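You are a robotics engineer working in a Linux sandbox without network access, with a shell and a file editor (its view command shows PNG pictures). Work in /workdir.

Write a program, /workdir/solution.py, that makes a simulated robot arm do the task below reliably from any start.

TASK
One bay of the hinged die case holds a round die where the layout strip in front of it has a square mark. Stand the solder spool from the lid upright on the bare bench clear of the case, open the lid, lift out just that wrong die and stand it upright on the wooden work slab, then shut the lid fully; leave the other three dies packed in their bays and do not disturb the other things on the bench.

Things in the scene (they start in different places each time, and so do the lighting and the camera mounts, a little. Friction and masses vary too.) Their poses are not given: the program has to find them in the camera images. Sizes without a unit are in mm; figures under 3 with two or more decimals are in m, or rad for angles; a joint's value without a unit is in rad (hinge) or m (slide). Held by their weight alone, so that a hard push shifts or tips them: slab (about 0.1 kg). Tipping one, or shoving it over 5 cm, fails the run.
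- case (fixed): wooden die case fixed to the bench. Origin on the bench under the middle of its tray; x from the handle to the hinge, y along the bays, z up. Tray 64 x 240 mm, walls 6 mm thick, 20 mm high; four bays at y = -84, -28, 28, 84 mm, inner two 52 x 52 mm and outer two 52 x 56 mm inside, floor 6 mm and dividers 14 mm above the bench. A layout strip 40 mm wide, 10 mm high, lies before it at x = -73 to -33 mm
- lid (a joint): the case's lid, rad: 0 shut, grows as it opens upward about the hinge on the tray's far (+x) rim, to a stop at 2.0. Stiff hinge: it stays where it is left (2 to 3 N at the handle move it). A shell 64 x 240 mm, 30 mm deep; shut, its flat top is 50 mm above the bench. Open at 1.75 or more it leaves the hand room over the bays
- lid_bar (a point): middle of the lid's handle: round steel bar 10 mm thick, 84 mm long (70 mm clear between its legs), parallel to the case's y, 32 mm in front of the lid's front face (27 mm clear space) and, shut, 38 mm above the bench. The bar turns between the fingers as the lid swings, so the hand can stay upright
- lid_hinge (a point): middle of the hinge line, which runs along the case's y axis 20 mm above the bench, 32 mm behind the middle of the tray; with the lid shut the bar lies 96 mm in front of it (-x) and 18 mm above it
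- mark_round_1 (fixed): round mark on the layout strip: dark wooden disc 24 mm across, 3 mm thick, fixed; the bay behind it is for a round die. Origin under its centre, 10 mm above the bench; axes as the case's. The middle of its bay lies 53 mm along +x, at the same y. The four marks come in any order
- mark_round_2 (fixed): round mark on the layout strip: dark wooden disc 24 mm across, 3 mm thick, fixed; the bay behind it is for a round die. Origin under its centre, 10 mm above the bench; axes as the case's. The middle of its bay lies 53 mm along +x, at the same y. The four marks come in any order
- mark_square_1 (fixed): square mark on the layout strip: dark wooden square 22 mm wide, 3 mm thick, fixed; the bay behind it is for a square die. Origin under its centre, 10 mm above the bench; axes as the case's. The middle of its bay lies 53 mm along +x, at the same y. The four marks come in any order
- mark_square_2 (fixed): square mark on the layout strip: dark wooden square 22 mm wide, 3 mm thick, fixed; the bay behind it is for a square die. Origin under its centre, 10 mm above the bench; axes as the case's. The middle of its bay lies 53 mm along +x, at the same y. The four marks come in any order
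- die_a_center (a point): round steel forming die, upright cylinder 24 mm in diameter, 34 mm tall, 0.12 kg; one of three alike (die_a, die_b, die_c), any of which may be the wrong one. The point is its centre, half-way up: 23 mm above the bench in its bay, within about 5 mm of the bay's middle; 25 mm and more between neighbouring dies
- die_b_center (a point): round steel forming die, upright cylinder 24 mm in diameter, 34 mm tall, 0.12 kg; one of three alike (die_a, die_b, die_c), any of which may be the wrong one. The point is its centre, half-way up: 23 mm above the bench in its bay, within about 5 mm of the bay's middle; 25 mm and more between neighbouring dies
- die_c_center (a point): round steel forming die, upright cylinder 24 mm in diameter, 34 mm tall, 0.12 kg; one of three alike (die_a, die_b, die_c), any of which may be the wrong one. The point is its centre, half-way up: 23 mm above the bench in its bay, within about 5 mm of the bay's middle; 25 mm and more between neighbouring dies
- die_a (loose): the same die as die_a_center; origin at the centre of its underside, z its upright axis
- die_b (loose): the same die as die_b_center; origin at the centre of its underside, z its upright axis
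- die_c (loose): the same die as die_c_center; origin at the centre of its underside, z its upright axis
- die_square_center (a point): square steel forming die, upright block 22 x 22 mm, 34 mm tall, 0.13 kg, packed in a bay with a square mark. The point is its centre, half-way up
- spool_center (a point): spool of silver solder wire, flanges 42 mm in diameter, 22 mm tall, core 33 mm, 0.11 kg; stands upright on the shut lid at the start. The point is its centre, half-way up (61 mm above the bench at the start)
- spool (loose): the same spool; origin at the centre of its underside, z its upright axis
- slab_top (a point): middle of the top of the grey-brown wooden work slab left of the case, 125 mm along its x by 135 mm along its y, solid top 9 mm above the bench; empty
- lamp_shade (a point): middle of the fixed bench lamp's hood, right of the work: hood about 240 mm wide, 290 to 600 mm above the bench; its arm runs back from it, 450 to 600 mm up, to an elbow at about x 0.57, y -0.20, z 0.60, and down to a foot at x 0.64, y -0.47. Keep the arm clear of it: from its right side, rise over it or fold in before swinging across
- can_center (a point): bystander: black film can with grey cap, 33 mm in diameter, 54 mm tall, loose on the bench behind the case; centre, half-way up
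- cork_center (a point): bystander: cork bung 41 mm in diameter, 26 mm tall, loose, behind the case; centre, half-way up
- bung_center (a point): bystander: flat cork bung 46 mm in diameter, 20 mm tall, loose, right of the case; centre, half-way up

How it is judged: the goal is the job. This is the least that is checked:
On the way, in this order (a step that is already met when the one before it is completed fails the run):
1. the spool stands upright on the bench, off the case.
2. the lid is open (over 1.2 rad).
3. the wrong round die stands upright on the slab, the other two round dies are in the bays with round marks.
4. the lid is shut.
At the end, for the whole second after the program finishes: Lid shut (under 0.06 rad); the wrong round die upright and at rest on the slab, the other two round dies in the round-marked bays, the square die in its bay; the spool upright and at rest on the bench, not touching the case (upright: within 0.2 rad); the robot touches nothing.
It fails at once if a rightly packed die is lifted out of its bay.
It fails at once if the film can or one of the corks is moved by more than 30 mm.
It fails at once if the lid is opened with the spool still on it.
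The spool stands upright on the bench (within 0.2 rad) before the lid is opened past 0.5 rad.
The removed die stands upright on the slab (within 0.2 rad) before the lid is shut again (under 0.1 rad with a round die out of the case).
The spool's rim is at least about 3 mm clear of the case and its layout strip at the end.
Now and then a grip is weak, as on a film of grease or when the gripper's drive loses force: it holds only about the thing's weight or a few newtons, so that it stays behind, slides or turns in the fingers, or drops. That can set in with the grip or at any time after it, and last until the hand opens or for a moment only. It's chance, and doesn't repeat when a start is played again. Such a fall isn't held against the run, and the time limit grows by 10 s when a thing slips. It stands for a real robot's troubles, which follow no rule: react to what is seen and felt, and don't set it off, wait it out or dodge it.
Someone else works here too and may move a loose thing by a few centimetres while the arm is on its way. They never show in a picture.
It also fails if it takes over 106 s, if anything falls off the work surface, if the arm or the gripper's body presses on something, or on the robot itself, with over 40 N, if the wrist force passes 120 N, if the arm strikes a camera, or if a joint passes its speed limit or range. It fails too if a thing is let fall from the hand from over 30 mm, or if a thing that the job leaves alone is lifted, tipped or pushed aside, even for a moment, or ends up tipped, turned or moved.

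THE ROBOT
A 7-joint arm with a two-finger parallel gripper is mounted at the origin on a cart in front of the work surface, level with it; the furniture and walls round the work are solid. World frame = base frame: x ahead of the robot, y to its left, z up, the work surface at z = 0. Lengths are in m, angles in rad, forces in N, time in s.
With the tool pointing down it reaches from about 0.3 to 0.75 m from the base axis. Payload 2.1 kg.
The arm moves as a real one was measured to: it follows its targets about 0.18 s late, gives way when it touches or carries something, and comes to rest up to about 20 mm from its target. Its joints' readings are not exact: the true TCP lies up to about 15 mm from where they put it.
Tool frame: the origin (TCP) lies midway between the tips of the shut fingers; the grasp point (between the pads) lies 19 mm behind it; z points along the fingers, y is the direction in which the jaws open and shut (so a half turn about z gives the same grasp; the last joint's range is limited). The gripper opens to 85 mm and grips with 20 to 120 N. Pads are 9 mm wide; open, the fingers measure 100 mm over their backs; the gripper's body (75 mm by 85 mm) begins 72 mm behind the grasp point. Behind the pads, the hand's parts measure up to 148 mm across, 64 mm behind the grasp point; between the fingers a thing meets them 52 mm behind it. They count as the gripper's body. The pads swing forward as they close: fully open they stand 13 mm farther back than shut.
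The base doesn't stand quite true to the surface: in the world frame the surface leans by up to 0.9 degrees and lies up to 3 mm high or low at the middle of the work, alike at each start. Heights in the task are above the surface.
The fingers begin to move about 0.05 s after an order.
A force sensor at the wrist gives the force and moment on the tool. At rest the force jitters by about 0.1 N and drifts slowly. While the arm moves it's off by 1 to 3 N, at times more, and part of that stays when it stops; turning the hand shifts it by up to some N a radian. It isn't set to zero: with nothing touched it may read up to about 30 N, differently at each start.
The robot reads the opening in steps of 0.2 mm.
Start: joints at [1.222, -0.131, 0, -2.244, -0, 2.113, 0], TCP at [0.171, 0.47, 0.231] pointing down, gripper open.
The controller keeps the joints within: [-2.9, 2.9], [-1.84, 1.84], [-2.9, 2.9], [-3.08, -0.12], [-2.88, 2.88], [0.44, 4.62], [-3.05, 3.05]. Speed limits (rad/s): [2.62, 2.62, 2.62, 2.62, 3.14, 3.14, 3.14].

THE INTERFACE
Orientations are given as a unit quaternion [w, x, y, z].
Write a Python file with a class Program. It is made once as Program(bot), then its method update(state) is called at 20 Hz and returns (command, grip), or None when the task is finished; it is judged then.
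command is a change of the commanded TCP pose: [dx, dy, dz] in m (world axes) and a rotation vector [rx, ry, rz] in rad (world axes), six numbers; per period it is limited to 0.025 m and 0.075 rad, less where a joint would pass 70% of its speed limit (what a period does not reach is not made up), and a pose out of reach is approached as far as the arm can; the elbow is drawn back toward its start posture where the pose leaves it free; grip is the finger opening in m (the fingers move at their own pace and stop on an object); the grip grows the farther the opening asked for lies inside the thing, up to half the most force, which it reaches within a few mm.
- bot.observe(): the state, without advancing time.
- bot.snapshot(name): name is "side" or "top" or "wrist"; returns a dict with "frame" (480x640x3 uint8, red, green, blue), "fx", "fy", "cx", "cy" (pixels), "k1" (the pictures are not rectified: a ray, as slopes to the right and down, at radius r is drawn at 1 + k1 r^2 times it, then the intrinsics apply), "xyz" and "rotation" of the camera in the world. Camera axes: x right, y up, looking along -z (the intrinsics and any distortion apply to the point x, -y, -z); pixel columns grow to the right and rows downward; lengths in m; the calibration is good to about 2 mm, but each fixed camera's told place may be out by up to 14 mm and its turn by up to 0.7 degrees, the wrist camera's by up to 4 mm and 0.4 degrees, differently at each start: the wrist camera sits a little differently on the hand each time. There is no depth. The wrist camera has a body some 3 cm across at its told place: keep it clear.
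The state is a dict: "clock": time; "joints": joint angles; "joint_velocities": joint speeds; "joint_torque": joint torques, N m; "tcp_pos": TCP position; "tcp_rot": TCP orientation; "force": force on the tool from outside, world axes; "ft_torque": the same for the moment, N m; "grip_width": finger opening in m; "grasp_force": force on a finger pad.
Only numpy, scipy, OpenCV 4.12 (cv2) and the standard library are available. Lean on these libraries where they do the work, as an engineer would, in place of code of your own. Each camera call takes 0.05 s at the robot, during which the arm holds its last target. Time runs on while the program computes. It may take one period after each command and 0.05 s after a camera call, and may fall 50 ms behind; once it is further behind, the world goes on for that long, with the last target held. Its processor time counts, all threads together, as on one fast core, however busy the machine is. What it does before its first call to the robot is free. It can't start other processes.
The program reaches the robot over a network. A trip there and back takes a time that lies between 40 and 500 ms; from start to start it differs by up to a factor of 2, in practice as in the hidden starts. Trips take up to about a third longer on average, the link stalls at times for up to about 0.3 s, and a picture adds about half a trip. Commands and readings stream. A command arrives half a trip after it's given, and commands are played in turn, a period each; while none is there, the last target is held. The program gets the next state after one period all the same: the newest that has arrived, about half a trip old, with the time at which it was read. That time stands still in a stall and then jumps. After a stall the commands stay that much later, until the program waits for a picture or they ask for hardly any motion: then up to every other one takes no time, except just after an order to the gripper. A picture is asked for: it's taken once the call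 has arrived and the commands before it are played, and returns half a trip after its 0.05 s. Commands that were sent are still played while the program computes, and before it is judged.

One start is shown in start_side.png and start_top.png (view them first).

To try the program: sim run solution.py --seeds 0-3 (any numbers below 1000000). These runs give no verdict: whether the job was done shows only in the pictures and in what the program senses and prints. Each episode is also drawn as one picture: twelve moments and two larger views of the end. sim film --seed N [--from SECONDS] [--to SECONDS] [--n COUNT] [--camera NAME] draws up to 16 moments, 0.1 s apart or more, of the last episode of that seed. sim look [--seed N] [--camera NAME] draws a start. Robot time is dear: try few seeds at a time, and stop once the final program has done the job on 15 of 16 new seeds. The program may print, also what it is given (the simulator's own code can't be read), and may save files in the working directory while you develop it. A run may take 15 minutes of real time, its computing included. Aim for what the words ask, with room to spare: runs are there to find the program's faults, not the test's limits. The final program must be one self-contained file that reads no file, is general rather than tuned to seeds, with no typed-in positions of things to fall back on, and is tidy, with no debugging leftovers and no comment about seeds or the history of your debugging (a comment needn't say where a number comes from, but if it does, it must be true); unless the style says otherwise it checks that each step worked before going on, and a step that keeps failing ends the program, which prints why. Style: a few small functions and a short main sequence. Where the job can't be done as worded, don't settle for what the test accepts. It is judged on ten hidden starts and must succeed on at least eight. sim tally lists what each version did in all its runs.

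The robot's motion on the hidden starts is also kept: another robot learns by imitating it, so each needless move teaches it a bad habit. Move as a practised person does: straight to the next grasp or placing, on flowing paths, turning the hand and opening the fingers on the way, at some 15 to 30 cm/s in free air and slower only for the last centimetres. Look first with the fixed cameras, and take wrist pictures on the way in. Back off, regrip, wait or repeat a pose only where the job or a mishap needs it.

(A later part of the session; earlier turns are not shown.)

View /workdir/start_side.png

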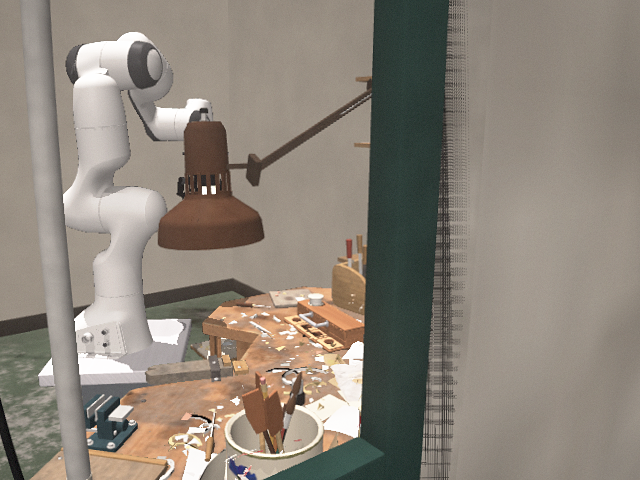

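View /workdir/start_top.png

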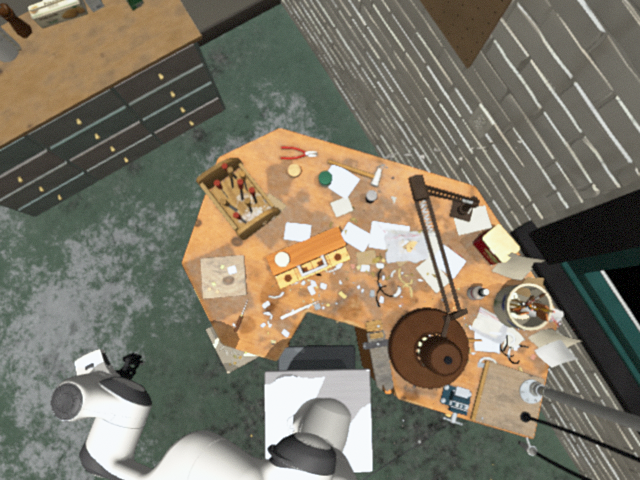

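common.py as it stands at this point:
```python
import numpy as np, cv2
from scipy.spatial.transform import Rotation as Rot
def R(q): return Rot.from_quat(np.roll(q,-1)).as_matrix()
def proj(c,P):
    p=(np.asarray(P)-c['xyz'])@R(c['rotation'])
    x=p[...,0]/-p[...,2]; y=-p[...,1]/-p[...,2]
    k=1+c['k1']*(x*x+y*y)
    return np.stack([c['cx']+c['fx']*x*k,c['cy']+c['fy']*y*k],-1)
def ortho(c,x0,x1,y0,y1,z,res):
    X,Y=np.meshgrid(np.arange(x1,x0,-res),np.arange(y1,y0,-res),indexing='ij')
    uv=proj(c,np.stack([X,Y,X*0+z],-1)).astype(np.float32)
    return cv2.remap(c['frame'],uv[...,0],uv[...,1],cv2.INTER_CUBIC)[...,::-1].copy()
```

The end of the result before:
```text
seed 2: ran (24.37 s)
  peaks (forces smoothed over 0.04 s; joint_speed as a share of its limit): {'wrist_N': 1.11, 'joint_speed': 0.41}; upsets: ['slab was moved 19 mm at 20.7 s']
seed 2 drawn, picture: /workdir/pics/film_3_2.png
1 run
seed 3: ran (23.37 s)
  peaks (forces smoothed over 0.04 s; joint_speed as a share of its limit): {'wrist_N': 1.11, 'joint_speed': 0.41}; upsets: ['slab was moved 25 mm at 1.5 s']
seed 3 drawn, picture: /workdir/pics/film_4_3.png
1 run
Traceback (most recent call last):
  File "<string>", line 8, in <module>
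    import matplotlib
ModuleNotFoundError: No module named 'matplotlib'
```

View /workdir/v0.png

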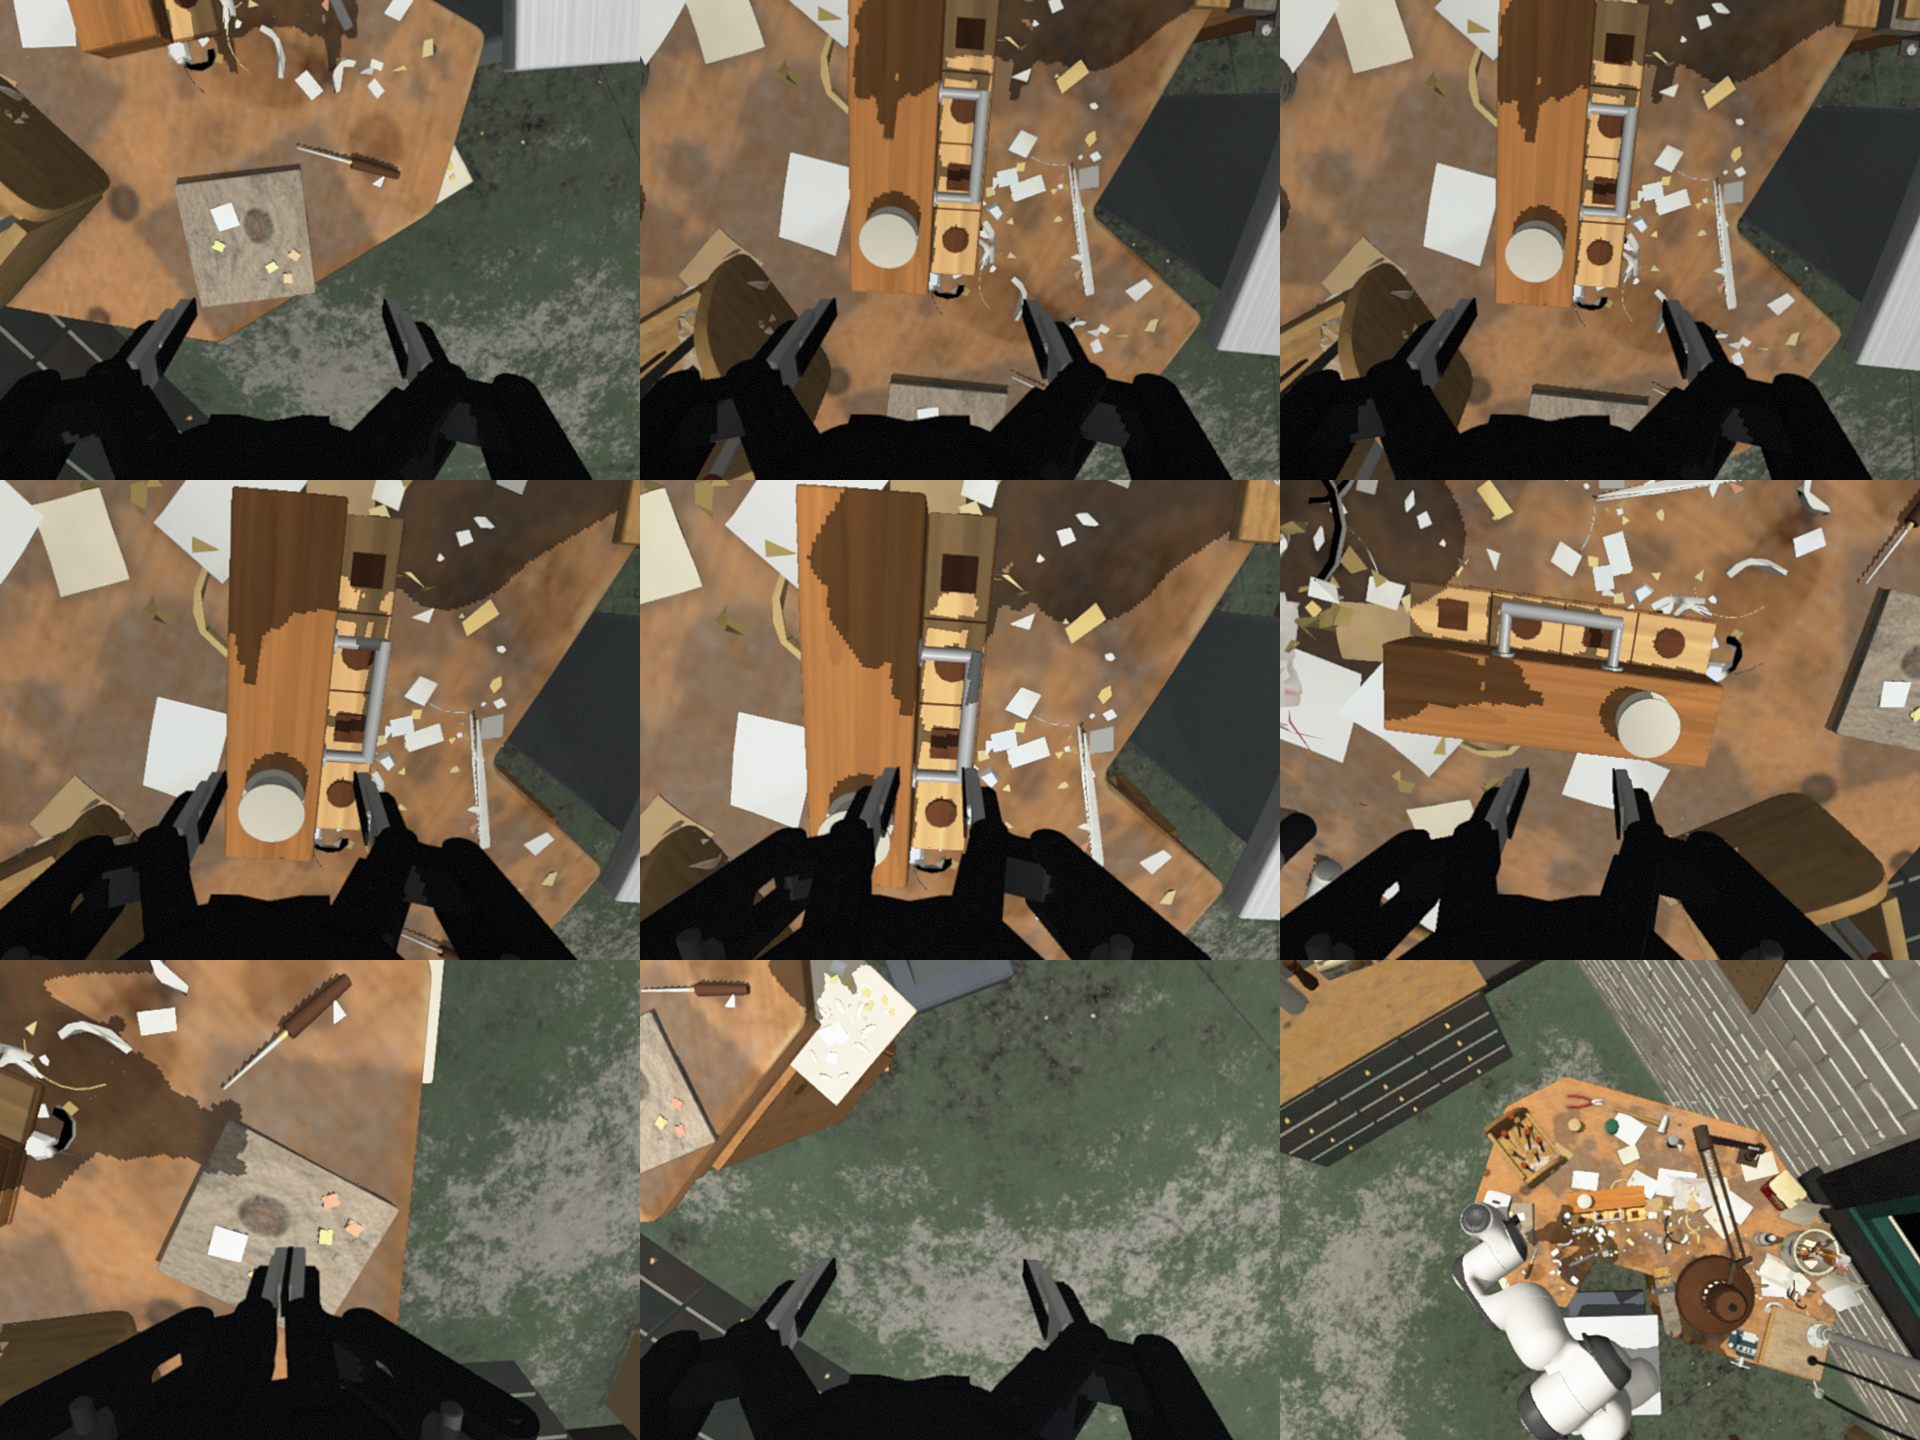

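```bash
cd /workdir; python3 -c "
from common import *
import pickle
np.set_printoptions(precision=1,suppress=True,linewidth=200)
for k in (0,1):
  log,pics=pickle.load(open(f'd1/{k}.pkl','rb'))
  for n,c,st,i in pics:
    Rt=R(st['tcp_rot']);print(n,i,round(st['clock'],2),1e3*Rt.T@(c['xyz']-st['tcp_pos']))
  for i,(st,p,r,g) in enumerate(log):
    if i%(3 if k==0 else 10)==0: print(i,'%.2f'%st['clock'],p*1e3,(st['tcp_pos']-p)*1e3,Rot.from_matrix(R(st['tcp_rot'])@r.T).as_rotvec()*57.3,st['force'],'%.1f'%(st['grip_width']*1e3),g,'%.1f'%st['grasp_force'])
"
```

View /workdir/v1.png

```text
top 1 0.19 [ -395.4   316.4 -1357.4]
side 1 0.47 [-1597.7   707.   -313.6]
wrist 1 0.74 [ -81.   -12.9 -171.3]
wrist 33 2.62 [ -73.8  -19.6 -171.2]
wrist 61 4.3 [ -71.4  -16.1 -173.4]
wrist 87 5.88 [ -81.   -12.9 -171.3]
top 87 6.14 [  -14.3  -166.7 -1417.1]
wrist 127 8.42 [ -81.   -12.9 -171.4]
wrist 167 10.7 [ -81.   -12.9 -171.3]
wrist 335 19.44 [ -81.   -12.9 -171.3]
wrist 395 22.73 [ -81.   -13.  -171.4]
top 395 23.0 [ -224.3   200.3 -1488.8]
0 0.00 [170.7 469.3 228.3] [0. 0. 0.] [0. 0. 0.] [-0.2 -1.6 -6.3] 85.4 0.085 0.0
3 0.88 [176.3 463.9 228. ] [-5.6  5.4  0.2] [-0.   0.  -0.4] [-0.  -1.7 -6.3] 85.4 0.085 0.0
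6 1.03 [191.8 449.1 227.5] [-21.1  20.2   0.8] [-0.   0.  -1.5] [ 0.1 -1.6 -6.4] 85.1 0.085 0.0
9 1.18 [214.9 427.  226.7] [-42.5  41.2   1.2] [-0.1  0.1 -3.2] [-1.2 -1.7 -6.4] 85.1 0.085 0.0
12 1.33 [243.2 399.9 225.6] [-59.6  60.5  -0.8] [-0.5  0.3 -4.6] [-0.9 -1.6 -7.4] 85.1 0.085 0.0
15 1.48 [274.6 369.9 224.5] [-67.8  72.1  -2.8] [-0.8  0.7 -5.6] [ 0.2 -1.2 -7.8] 85.1 0.085 0.0
18 1.63 [306.7 339.2 223.4] [-69.3  75.9  -2.3] [-1.   0.9 -6.1] [ 0.3 -1.4 -7. ] 85.1 0.085 0.0
21 1.79 [337.3 309.9 222.3] [-65.6  72.2  -0.9] [-0.9  0.9 -6.1] [-0.3 -1.5 -6.9] 85.1 0.085 0.0
24 1.93 [364.2 284.3 221.3] [-62.   67.3  -0.2] [-0.7  1.  -6. ] [-1.6 -1.8 -6.4] 85.1 0.085 0.0
27 2.09 [385.  264.4 220.5] [-50.8  54.5  -0.5] [-0.5  1.1 -5.2] [ 0.7 -1.6 -6.5] 85.1 0.085 0.0
30 2.23 [397.4 252.5 220.1] [-38.7  40.3  -0.8] [-0.2  1.1 -4.3] [ 0.1 -1.1 -6.8] 85.1 0.085 0.0
33 2.67 [400.3 249.2 219.8] [-7.4  0.8 -0.8] [ 0.5  1.  -1.6] [-0.1 -2.  -6.5] 85.1 0.085 0.0
36 2.82 [405.  237.8 217.2] [-11.9  12.1   1.8] [ 0.5  1.  -2.2] [-0.  -1.6 -6.4] 85.1 0.085 0.0
39 2.97 [414.1 215.6 212.2] [-20.9  34.1   6.8] [ 0.5  1.  -3.4] [-0.5 -1.2 -6.1] 85.1 0.085 0.0
42 3.12 [426.2 185.9 205.4] [-29.3  58.2  13. ] [ 0.5  1.  -4.7] [-0.4 -0.4 -6.2] 85.1 0.085 0.0
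45 3.27 [440.2 151.8 197.7] [-32.9  73.8  17.7] [ 0.4  1.  -5.5] [-0.4 -0.5 -7. ] 85.1 0.085 0.0
48 3.42 [454.6 116.6 189.7] [-34.9  82.1  19.8] [ 0.4  1.  -6.2] [-0.3 -0.8 -5.9] 85.1 0.085 0.0
51 3.57 [468.1  83.6 182.2] [-34.2  80.5  19.7] [ 0.5  1.  -6.3] [-0.  -0.5 -6.1] 85.1 0.085 0.0
54 3.72 [479.4  56.  175.9] [-31.5  72.1  18.2] [ 0.7  1.  -5.9] [-0.  -2.3 -5.7] 85.1 0.085 0.0
57 3.87 [487.1  37.  171.6] [-27.   56.1  14.3] [ 0.6  0.8 -4.9] [-0.  -1.8 -5.3] 85.1 0.085 0.0
60 4.02 [490.  30. 170.] [-21.1  32.5   7.3] [ 0.4  0.7 -3.3] [ 0.3 -1.3 -7.3] 85.1 0.085 0.0
63 4.45 [490.  30. 170.] [-9.1 -2.1 -1.9] [-0.2  0.7 -1. ] [ 0.1 -1.1 -6.3] 85.1 0.085 0.0
66 4.61 [490.  30. 170.] [-8.8 -0.4 -1.7] [-0.3  0.7 -0.8] [-0.  -1.5 -6. ] 85.1 0.085 0.0
69 4.75 [490.  30. 170.] [-8.8  0.5 -1.3] [-0.3  0.7 -0.7] [-0.1 -1.2 -6.4] 85.1 0.085 0.0
72 4.90 [490.  30. 170.] [-8.7  0.3 -1. ] [-0.3  0.6 -0.8] [-0.1 -1.2 -6.5] 85.1 0.085 0.0
75 5.06 [490.  30. 170.] [-8.6  0.  -0.9] [-0.3  0.6 -0.8] [-0.  -1.1 -6.4] 85.1 0.085 0.0
78 5.20 [490.  30. 170.] [-8.7 -0.  -1. ] [-0.3  0.6 -0.8] [ 0.  -1.  -6.6] 85.1 0.085 0.0
81 5.35 [490.  30. 170.] [-8.7 -0.  -1. ] [-0.3  0.6 -0.8] [-0.1 -1.2 -6.2] 85.1 0.085 0.0
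84 5.51 [490.  30. 170.] [-8.7 -0.  -1. ] [-0.3  0.6 -0.8] [-0.2 -1.3 -6.3] 85.1 0.085 0.0
87 6.19 [490.2  29.7 169.4] [-9.   0.3 -0.5] [-0.4  0.7 -0.8] [-0.2 -1.1 -6.2] 85.1 0.06 0.0
90 6.34 [493.1  25.3 162.2] [-11.9   4.7   6.7] [-0.4  0.7 -0.8] [-0.1 -1.3 -6.3] 85.1 0.06 0.0
93 6.50 [498.1  17.8 149.7] [-16.8  11.9  18.8] [-0.3  0.7 -0.8] [-0.3 -1.3 -6.4] 62.8 0.06 0.0
96 6.65 [503.7   9.5 135.8] [-20.2  17.4  29. ] [-0.3  0.6 -0.8] [-0.4 -1.4 -6.6] 59.9 0.06 0.0
99 6.79 [508.2   2.8 124.6] [-20.8  17.8  30.8] [-0.2  0.4 -0.8] [ 0.5 -0.5 -6. ] 59.9 0.06 0.0
102 6.94 [510.   0. 120.] [-18.1  11.8  20.9] [-0.2  0.5 -0.8] [ 0.4 -1.  -5.8] 59.9 0.06 0.0
105 7.09 [510.   0. 120.] [-13.9   4.    6.9] [-0.3  0.7 -0.8] [ 0.  -1.4 -6.6] 59.9 0.06 0.0
108 7.24 [510.   0. 120.] [-10.9  -0.5  -1.6] [-0.4  0.9 -0.8] [ 0.2 -1.9 -6.5] 59.9 0.06 0.0
111 7.39 [510.   0. 120.] [-9.5 -0.7 -3.1] [-0.5  1.  -0.8] [-0.3 -1.2 -6.5] 59.9 0.06 0.0
114 7.54 [510.   0. 120.] [-8.3  0.2 -2.2] [-0.4  0.8 -0.7] [-0.1 -1.2 -6.5] 59.9 0.06 0.0
117 7.69 [510.   0. 120.] [-8.   0.4 -2.1] [-0.4  0.8 -0.7] [-0.4 -1.3 -6.1] 59.9 0.06 0.0
120 7.84 [510.   0. 120.] [-8.   0.4 -2.1] [-0.4  0.8 -0.7] [-0.5 -1.4 -6.6] 59.9 0.06 0.0
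123 7.99 [510.   0. 120.] [-8.1  0.4 -2.2] [-0.3  0.8 -0.7] [-0.3 -1.3 -6.4] 59.9 0.06 0.0
126 8.14 [510.   0. 120.] [-8.1  0.6 -2.2] [-0.3  0.8 -0.7] [-0.2 -1.2 -6.2] 59.9 0.06 0.0
129 8.57 [506.3  -0.9 118.2] [-4.4  1.7 -0.4] [-0.3  0.8 -0.7] [ 0.  -1.4 -6.3] 59.9 0.03 0.0
132 8.72 [497.3  -3.2 113.7] [4.6 4.  4.1] [-0.3  0.8 -0.7] [-0.  -1.3 -6.5] 47.9 0.03 0.0
135 8.87 [486.3  -5.9 108.1] [15.6  6.4  9.6] [-0.2  0.8 -0.7] [ 0.1 -1.1 -5.9] 30.1 0.03 0.0
138 9.02 [476.3  -8.4 103.1] [22.8  7.2 11.7] [-0.2  1.  -0.9] [-0.2 -1.3 -5.8] 30.1 0.03 0.0
141 9.18 [470.4  -9.9 100.2] [20.7  5.5  5.6] [-0.2  1.3 -1. ] [ 0.5 -1.1 -6.9] 30.1 0.03 0.0
144 9.32 [470. -10. 100.] [12.   3.1 -2.2] [-0.2  1.5 -1. ] [-0.1 -1.5 -6.6] 30.1 0.03 0.0
147 9.47 [470. -10. 100.] [ 4.2  1.6 -6.3] [-0.1  1.6 -1.1] [-0.  -1.2 -6.7] 30.1 0.03 0.0
150 9.62 [470. -10. 100.] [ 1.1  1.6 -6.2] [ 0.   1.5 -1.1] [-0.2 -1.4 -6.6] 30.1 0.03 0.0
153 9.77 [470. -10. 100.] [ 1.1  2.1 -5.1] [ 0.1  1.4 -1. ] [ 0.2 -1.2 -6.4] 30.1 0.03 0.0
156 9.92 [470. -10. 100.] [ 1.2  2.2 -4.9] [ 0.1  1.4 -1. ] [ 0.  -1.5 -6.4] 30.1 0.03 0.0
159 10.07 [470. -10. 100.] [ 1.2  2.3 -4.9] [ 0.1  1.4 -1. ] [-0.1 -1.4 -6.5] 30.1 0.03 0.0
162 10.22 [470. -10. 100.] [ 1.2  2.2 -4.9] [ 0.1  1.4 -1. ] [-0.  -1.2 -6.4] 30.1 0.03 0.0
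165 10.37 [470. -10. 100.] [ 1.1  2.3 -4.9] [ 0.1  1.4 -1. ] [-0.1 -1.2 -6.3] 30.1 0.03 0.0
168 10.80 [473. -10. 100.] [-1.8  2.3 -4.9] [ 0.1  1.4 -1. ] [-0.  -1.3 -6.2] 30.1 0.03 0.0
171 10.95 [473. -10. 100.] [-1.8  2.3 -4.9] [ 0.1  1.4 -1. ] [ 0.  -1.3 -6.3] 30.1 0.03 0.0
174 11.10 [473. -10. 100.] [-1.6  2.4 -4.9] [ 0.1  1.4 -1. ] [-0.1 -1.1 -6.5] 30.1 0.03 0.0
177 11.25 [473. -10. 100.] [-1.5  2.4 -4.8] [ 0.1  1.3 -1. ] [-0.1 -1.1 -6.7] 30.1 0.03 0.0
180 11.40 [473. -10. 100.] [-1.5  2.5 -4.8] [ 0.1  1.3 -1. ] [ 0.2 -1.3 -6.5] 30.1 0.03 0.0
183 11.55 [473. -10. 100.] [-1.5  2.5 -4.8] [ 0.1  1.3 -1. ] [ 0.1 -1.1 -6.2] 30.1 0.03 0.0
186 11.71 [476. -10. 100.] [-4.5  2.5 -4.8] [ 0.1  1.3 -1. ] [ 0.1 -1.4 -6.3] 30.1 0.03 0.0
189 11.85 [476. -10. 100.] [-4.5  2.5 -4.8] [ 0.1  1.3 -1. ] [ 0.1 -1.3 -6.2] 30.1 0.03 0.0
192 12.00 [476. -10. 100.] [-4.2  2.5 -4.7] [ 0.1  1.3 -1. ] [ 0.2 -1.3 -6.3] 30.1 0.03 0.0
195 12.15 [476. -10. 100.] [-4.   2.6 -4.7] [ 0.1  1.2 -1. ] [ 0.1 -1.2 -6.1] 30.1 0.03 0.0
198 12.30 [476. -10. 100.] [-4.   2.6 -4.7] [ 0.1  1.2 -1. ] [ 0.  -1.2 -6.3] 30.1 0.03 0.0
201 12.45 [476. -10. 100.] [-4.   2.6 -4.7] [ 0.1  1.2 -1. ] [ 0.1 -1.4 -6.6] 30.1 0.03 0.0
204 12.60 [476.  -7. 100.] [-4.  -0.4 -4.7] [ 0.1  1.2 -1. ] [-0.1 -1.5 -6.5] 30.1 0.03 0.0
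207 12.75 [476.  -7. 100.] [-4.  -0.4 -4.7] [ 0.1  1.2 -1. ] [ 0.1 -1.3 -6.5] 30.1 0.03 0.0
210 12.90 [476.  -7. 100.] [-4.   0.9 -4.7] [ 0.1  1.2 -0.9] [-0.1 -1.1 -6.4] 30.1 0.03 0.0
213 13.05 [476.  -7. 100.] [-4.   2.4 -4.7] [ 0.1  1.2 -0.7] [ 0.1 -1.  -6.4] 30.1 0.03 0.0
216 13.20 [476.  -7. 100.] [-4.   2.6 -4.7] [ 0.1  1.2 -0.7] [ 0.1 -1.2 -6.5] 30.1 0.03 0.0
219 13.35 [476.  -7. 100.] [-4.   2.3 -4.7] [ 0.1  1.2 -0.7] [-0.1 -1.4 -6.6] 30.1 0.03 0.0
222 13.50 [476.  -4. 100.] [-4.  -0.8 -4.7] [ 0.2  1.2 -0.7] [ 0.  -1.4 -6.3] 30.1 0.03 0.0
225 13.65 [476.  -4. 100.] [-4.  -0.7 -4.7] [ 0.2  1.2 -0.7] [-0.  -1.4 -6.3] 30.1 0.03 0.0
228 13.80 [476.  -4. 100.] [-4.   0.6 -4.7] [ 0.2  1.2 -0.5] [-0.1 -1.5 -6.4] 30.1 0.03 0.0
231 13.95 [476.  -4. 100.] [-4.   2.  -4.8] [ 0.2  1.2 -0.4] [-0.1 -1.2 -6.4] 30.1 0.03 0.0
234 14.10 [476.  -4. 100.] [-4.   2.2 -4.7] [ 0.2  1.2 -0.4] [ 0.2 -1.4 -6.3] 30.1 0.03 0.0
237 14.25 [476.  -4. 100.] [-4.   2.  -4.7] [ 0.2  1.2 -0.4] [ 0.2 -1.3 -6.4] 30.1 0.03 0.0
240 14.40 [476.  -4. 103.] [-4.   1.9 -7.7] [ 0.2  1.2 -0.4] [ 0.  -1.4 -6.5] 30.1 0.03 0.0
243 14.55 [476.  -4. 103.] [-4.   2.  -7.7] [ 0.2  1.2 -0.4] [-0.1 -1.3 -6.6] 30.1 0.03 0.0
246 14.70 [476.  -4. 103.] [-3.9  2.  -7.6] [ 0.2  1.2 -0.4] [ 0.1 -1.2 -6.3] 30.1 0.03 0.0
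249 14.85 [476.  -4. 103.] [-3.7  2.  -7.1] [ 0.2  1.2 -0.4] [-0.1 -1.3 -6.5] 30.1 0.03 0.0
252 15.00 [476.  -4. 103.] [-3.6  2.  -7. ] [ 0.2  1.1 -0.4] [ 0.  -1.1 -6.4] 30.1 0.03 0.0
255 15.15 [476.  -4. 103.] [-3.6  2.  -6.9] [ 0.2  1.1 -0.4] [-0.2 -1.1 -6.2] 30.1 0.03 0.0
258 15.31 [476.  -4. 106.] [ -3.6   2.  -10. ] [ 0.2  1.2 -0.4] [ 0.1 -1.3 -6.4] 30.1 0.03 0.0
261 15.45 [476.  -4. 106.] [ -3.6   2.  -10. ] [ 0.2  1.1 -0.4] [ 0.  -1.4 -6.3] 30.1 0.03 0.0
264 15.60 [476.  -4. 106.] [-3.1  2.  -9. ] [ 0.2  1.  -0.4] [-0.4 -1.4 -6.3] 30.1 0.03 0.0
267 15.75 [476.  -4. 106.] [-2.4  2.1 -7.5] [ 0.2  0.9 -0.4] [-0.3 -1.1 -6.3] 30.1 0.03 0.0
270 15.90 [476.  -4. 106.] [-2.1  2.1 -7. ] [ 0.2  0.8 -0.4] [-0.  -1.  -6.5] 30.1 0.03 0.0
273 16.05 [476.  -4. 106.] [-2.1  2.1 -7. ] [ 0.2  0.8 -0.4] [-0.2 -1.1 -6.4] 30.1 0.03 0.0
276 16.20 [476.4  -4.  106.4] [-2.5  2.  -7.4] [0.2 0.8 0.4] [-0.3 -1.  -6.2] 30.1 0.04 0.0
279 16.35 [478.3  -3.8 108.3] [-4.5  1.9 -9.4] [0.2 0.8 4.3] [ 0.  -1.1 -6.2] 34.8 0.04 0.0
282 16.50 [481.6  -3.5 111.6] [ -7.7   1.2 -12.6] [ 0.3  0.8 10.8] [ 0.2 -1.3 -6.5] 40.1 0.04 0.0
285 16.65 [485.8  -3.1 115.8] [-11.2  -0.3 -16.2] [ 0.3  0.7 16.9] [-0.2 -1.5 -6.5] 40.1 0.04 0.0
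288 16.80 [490.8  -2.7 120.8] [-12.5  -0.7 -18.5] [ 0.2  0.3 21.3] [-0.9 -1.7 -6.7] 40.1 0.04 0.0
291 16.95 [496.2  -2.2 126.2] [-12.9  -0.3 -19.8] [ 0.2 -0.1 24.3] [ 0.3 -1.7 -6.3] 40.1 0.04 0.0
294 17.10 [501.7  -1.7 131.7] [-13.6   0.1 -19.9] [ 0.1 -0.3 25.9] [ 0.3 -0.2 -6.8] 40.1 0.04 0.0
297 17.25 [506.9  -1.2 136.9] [-13.7   0.3 -19.1] [ 0.1 -0.5 26. ] [-0.1 -1.1 -6.6] 40.1 0.04 0.0
300 17.41 [511.7  -0.8 141.7] [-13.    0.5 -17. ] [ 0.1 -0.6 24.1] [-0.4 -1.  -6.3] 40.1 0.04 0.0
303 17.55 [515.7  -0.4 145.7] [-12.2   0.6 -15. ] [ 0.1 -0.7 21.9] [ 0.1 -1.7 -6. ] 40.1 0.04 0.0
306 17.70 [518.5  -0.1 148.5] [-10.6   0.7 -11.8] [ 0.1 -0.9 17.8] [-0.5 -2.5 -7. ] 40.1 0.04 0.0
309 17.85 [519.9  -0.  149.9] [-8.3  0.8 -8.1] [ 0.1 -1.  12.2] [-0.9 -1.7 -5.9] 40.1 0.04 0.0
312 18.00 [520.   0. 150.] [-5.6  1.  -4.2] [ 0.2 -1.   6.1] [-0.9 -2.4 -6.1] 40.1 0.04 0.0
315 18.15 [520.   0. 150.] [-3.9  1.  -1.9] [ 0.2 -1.1  2.5] [-0.7 -2.2 -6.7] 40.1 0.04 0.0
318 18.30 [520.   0. 150.] [-3.4  1.  -1.4] [ 0.2 -1.1  1.4] [-0.9 -1.9 -6.1] 40.1 0.04 0.0
321 18.45 [520.   0. 150.] [-3.5  0.9 -1.8] [ 0.2 -1.   1.1] [-0.8 -2.  -6.4] 40.1 0.04 0.0
324 18.60 [520.   0. 150.] [-3.6  0.9 -2. ] [ 0.2 -1.   1.1] [-0.9 -2.  -6.6] 40.1 0.04 0.0
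327 18.75 [520.   0. 150.] [-3.6  1.  -2. ] [ 0.2 -1.   1. ] [-0.9 -2.3 -6.4] 40.1 0.04 0.0
330 18.90 [520.   0. 150.] [-3.5  1.  -1.9] [ 0.2 -1.   1. ] [-1.  -2.  -6.4] 40.1 0.04 0.0
333 18.97 [520.   0. 150.] [-3.5  1.  -1.9] [ 0.2 -1.   1. ] [-0.8 -1.9 -6.4] 40.1 0.04 0.0
336 19.54 [519.2   2.6 149.6] [-2.7 -1.6 -1.5] [ 0.2 -1.   0.9] [-0.8 -1.8 -6.4] 40.1 0 0.0
339 19.70 [515.3  15.2 147.4] [  1.2 -14.3   0.7] [ 0.2 -1.   0.1] [-0.9 -2.1 -6.6] 34.0 0 0.0
342 19.84 [508.6  36.6 143.7] [  7.8 -34.5   4.3] [ 0.2 -1.  -1. ] [-1.  -3.  -6.3] 12.9 0 0.0
345 19.99 [499.9  64.7 138.8] [ 16.2 -54.7   8.7] [ 0.3 -0.9 -2.2] [-1.  -3.6 -6.3] 0.0 0 0.0
348 20.14 [489.8  97.5 133.2] [ 23.5 -68.8  12.2] [ 0.3 -0.7 -3.1] [ 0.2 -2.3 -6. ] 0.0 0 0.0
351 20.29 [478.7 132.9 127.1] [ 25.9 -76.   13.1] [ 0.3  0.1 -3.6] [-0.5 -3.2 -6.5] 0.0 0 0.0
354 20.44 [467.5 169.1 120.9] [ 26.3 -78.6  13.3] [ 0.2  0.5 -3.9] [-0.5 -1.9 -5.6] 0.0 0 0.0
357 20.59 [456.7 203.9 114.9] [ 25.4 -77.5  13.8] [ 0.2  0.5 -3.9] [-0.4 -1.7 -7.1] 0.0 0 0.0
360 20.75 [447.  235.3 109.4] [ 21.5 -70.7  14.4] [ 0.2  0.5 -3.6] [-0.3 -0.9 -5.8] 0.0 0 0.0
363 20.89 [438.9 261.4 104.9] [ 17.7 -63.5  14.3] [ 0.3  0.4 -3.2] [-0.7 -2.8 -6.4] 0.0 0 0.0
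366 21.04 [433.1 280.1 101.7] [ 10.3 -50.5  11.1] [ 0.5  0.5 -2.5] [-0.8 -0.6 -5. ] 0.0 0 0.0
369 21.19 [430.2 289.3 100.1] [  1.4 -34.5   6.5] [ 0.5  0.5 -1.5] [-1.7 -1.4 -6.5] 0.0 0 0.0
372 21.34 [430. 290. 100.] [ -5.7 -15.9   2.7] [ 0.5  0.5 -0.3] [-0.9 -1.4 -6.2] 0.0 0 0.0
375 21.49 [430. 290. 100.] [-8.9 -4.4  0.6] [0.5 0.6 0.4] [-0.5 -1.8 -6.7] 0.0 0 0.0
378 21.64 [430. 290. 100.] [-9.2 -1.  -0.2] [0.5 0.6 0.6] [-0.6 -1.9 -6.4] 0.0 0 0.0
381 21.79 [430. 290. 100.] [-8.2 -1.6 -0.2] [0.5 0.6 0.5] [-0.7 -2.2 -6.3] 0.0 0 0.0
384 21.95 [430. 290. 100.] [-7.7 -2.3 -0.2] [0.5 0.6 0.5] [-0.5 -2.3 -6.4] 0.0 0 0.0
387 22.10 [430. 290. 100.] [-7.6 -2.3 -0.2] [0.4 0.5 0.5] [-0.6 -2.3 -6.3] 0.0 0 0.0
390 22.24 [430. 290. 100.] [-7.6 -2.3 -0.3] [0.4 0.5 0.5] [-0.4 -2.3 -6.4] 0.0 0 0.0
393 22.39 [430. 290. 100.] [-7.5 -2.5 -0.3] [0.3 0.5 0.5] [-0.4 -2.2 -6.2] 0.0 0 0.0
top 1 0.14 [ -390.4   329.9 -1350.7]
side 1 0.33 [-1605.4   682.6  -311.4]
wrist 1 0.52 [ -81.   -12.9 -171.3]
wrist 33 2.31 [ -74.7  -18.8 -171.3]
wrist 61 3.89 [ -73.2  -15.4 -173.1]
wrist 87 5.39 [ -81.   -12.9 -171.3]
top 87 5.58 [  -16.5  -152.3 -1410.6]
wrist 127 7.85 [ -81.   -12.9 -171.4]
wrist 167 10.06 [ -81.   -12.9 -171.4]
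wrist 335 18.65 [ -81.   -12.9 -171.3]
wrist 395 21.84 [ -81.   -12.9 -171.4]
top 395 22.02 [ -211.7   207.3 -1482.2]
0 0.00 [170.7 469.3 228.3] [0. 0. 0.] [0. 0. 0.] [ 2.1 -0.   0.2] 85.4 0.085 0.0
10 1.02 [223.8 418.4 226.3] [-43.9  44.6  -0.7] [-0.3  0.2 -3.5] [1.1 1.4 0.1] 85.1 0.085 0.0
20 1.52 [327.4 319.4 222.6] [-53.9  60.9  -1.3] [-0.9  0.9 -5.3] [ 1.2 -0.5 -0.7] 85.1 0.085 0.0
30 2.01 [397.4 252.5 220.1] [-30.4  30.7  -0.9] [-0.1  1.1 -3.6] [2.1 0.4 0.1] 85.1 0.085 0.0
40 2.71 [417.8 206.4 210.1] [-22.5  40.    8.6] [ 0.5  1.  -3.5] [ 1.5  0.8 -0.2] 85.1 0.085 0.0
50 3.20 [463.8  94.1 184.6] [-29.1  68.   16.9] [ 0.5  1.  -5.5] [ 1.6 -0.  -0.1] 85.1 0.085 0.0
60 3.71 [490.  30. 170.] [-18.1  21.2   4.2] [ 0.2  0.6 -2.6] [ 2.2 -0.1 -0. ] 85.1 0.085 0.0
70 4.40 [490.  30. 170.] [-8.8  0.6 -1.1] [-0.3  0.6 -0.8] [1.8 0.1 0.3] 85.1 0.085 0.0
80 4.90 [490.  30. 170.] [-8.8 -0.  -1. ] [-0.3  0.6 -0.8] [1.4 0.  0.1] 85.1 0.085 0.0
90 5.78 [493.1  25.3 162.2] [-12.    4.7   6.7] [-0.4  0.7 -0.8] [ 2.   0.2 -0.3] 79.0 0.06 0.0
100 6.28 [509.1   1.3 122.1] [-18.3  12.5  22.1] [-0.2  0.5 -0.8] [1.6 0.6 0.2] 59.9 0.06 0.0
110 6.78 [510.   0. 120.] [-9.5 -0.6 -3.1] [-0.5  0.9 -0.8] [1.8 0.4 0.1] 59.9 0.06 0.0
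120 7.28 [510.   0. 120.] [-8.1  0.4 -2.1] [-0.4  0.8 -0.7] [ 1.7 -0.2  0.2] 59.9 0.06 0.0
130 8.06 [503.8  -1.6 116.9] [-1.8  2.4  0.9] [-0.3  0.8 -0.7] [ 1.8  0.  -0. ] 52.8 0.03 0.0
140 8.56 [471.7  -9.6 100.9] [18.9  5.1  4.5] [-0.2  1.3 -1. ] [ 2.7  0.1 -0.2] 30.1 0.03 0.0
150 9.06 [470. -10. 100.] [ 1.   1.9 -5.7] [ 0.   1.5 -1.1] [ 1.7  0.3 -0.1] 30.1 0.03 0.0
160 9.56 [470. -10. 100.] [ 1.1  2.2 -4.9] [ 0.1  1.4 -1. ] [ 1.7 -0.2  0.2] 30.1 0.03 0.0
170 10.26 [473. -10. 100.] [-1.9  2.3 -4.9] [ 0.1  1.4 -1. ] [ 1.7 -0.2  0.2] 30.1 0.03 0.0
180 10.76 [473. -10. 100.] [-1.5  2.5 -4.8] [ 0.1  1.3 -1. ] [ 1.6  0.1 -0.1] 30.1 0.03 0.0
190 11.26 [476. -10. 100.] [-4.3  2.5 -4.8] [ 0.1  1.3 -1. ] [ 1.7  0.  -0. ] 30.1 0.03 0.0
200 11.76 [476. -10. 100.] [-4.1  2.6 -4.7] [ 0.1  1.2 -1. ] [ 1.6  0.1 -0.2] 30.1 0.03 0.0
210 12.26 [476.  -7. 100.] [-4.   1.8 -4.7] [ 0.1  1.2 -0.8] [1.9 0.2 0.4] 30.1 0.03 0.0
220 12.76 [476.  -7. 100.] [-4.   2.2 -4.7] [ 0.2  1.2 -0.7] [1.5 0.1 0. ] 30.1 0.03 0.0
230 13.25 [476.  -4. 100.] [-4.   2.  -4.7] [ 0.2  1.2 -0.4] [ 1.8 -0.  -0. ] 30.1 0.03 0.0
240 13.76 [476.  -4. 103.] [-4.   1.9 -7.8] [ 0.2  1.2 -0.4] [1.7 0.2 0.1] 30.1 0.03 0.0
250 14.25 [476.  -4. 103.] [-3.6  2.  -7. ] [ 0.2  1.1 -0.4] [ 1.7  0.3 -0.1] 30.1 0.03 0.0
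260 14.76 [476.  -4. 106.] [-3.6  2.  -9.9] [ 0.2  1.1 -0.4] [ 1.7  0.1 -0.2] 30.1 0.03 0.0
270 15.26 [476.  -4. 106.] [-2.1  2.1 -7. ] [ 0.2  0.8 -0.4] [ 1.7  0.  -0. ] 30.1 0.03 0.0
280 15.76 [479.3  -3.7 109.3] [ -5.4   1.6 -10.3] [0.2 0.8 6.2] [ 1.9  0.  -0.1] 40.1 0.04 0.0
290 16.26 [494.3  -2.3 124.3] [-10.6   0.  -17.4] [ 0.2 -0.2 19.6] [2.2 0.1 0.7] 40.1 0.04 0.0
300 16.76 [511.7  -0.8 141.7] [-11.    0.7 -14.5] [ 0.1 -0.7 19.8] [ 3.  -0.6  0.1] 40.1 0.04 0.0
310 17.26 [520.  -0. 150.] [-6.1  1.  -5. ] [ 0.2 -1.   7.3] [ 2.4 -1.1 -0.9] 40.1 0.04 0.0
320 17.75 [520.  -0. 150.] [-3.5  1.  -1.8] [ 0.2 -1.   1.1] [ 2.4 -0.8 -0. ] 40.1 0.04 0.0
330 18.26 [520.  -0. 150.] [-3.5  1.  -1.9] [ 0.2 -1.   1. ] [ 2.3 -0.6 -0. ] 40.1 0.04 0.0
340 18.95 [513.3  21.5 146.3] [  3.1 -20.    1.7] [ 0.2 -1.  -0.2] [ 2.3 -0.9  0. ] 17.8 0 0.0
350 19.45 [482.5 120.9 129.1] [ 20.9 -60.4  10.3] [ 0.3  0.2 -2.7] [ 1.9 -1.  -0. ] 0.0 0 0.0
360 19.95 [447.  235.3 109.4] [ 16.5 -56.7  12.6] [ 0.3  0.4 -2.8] [ 0.8 -1.  -0.1] 0.0 0 0.0
370 20.45 [430. 290. 100.] [ -4.5 -19.6   3.4] [ 0.5  0.5 -0.5] [ 1.7 -0.7  0. ] 0.0 0 0.0
380 20.95 [430. 290. 100.] [-8.2 -1.7 -0.2] [0.5 0.6 0.5] [ 2.6 -0.6  0.3] 0.0 0 0.0
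390 21.45 [430. 290. 100.] [-7.6 -2.4 -0.3] [0.4 0.5 0.5] [ 2.2 -0.5  0.2] 0.0 0 0.0
```

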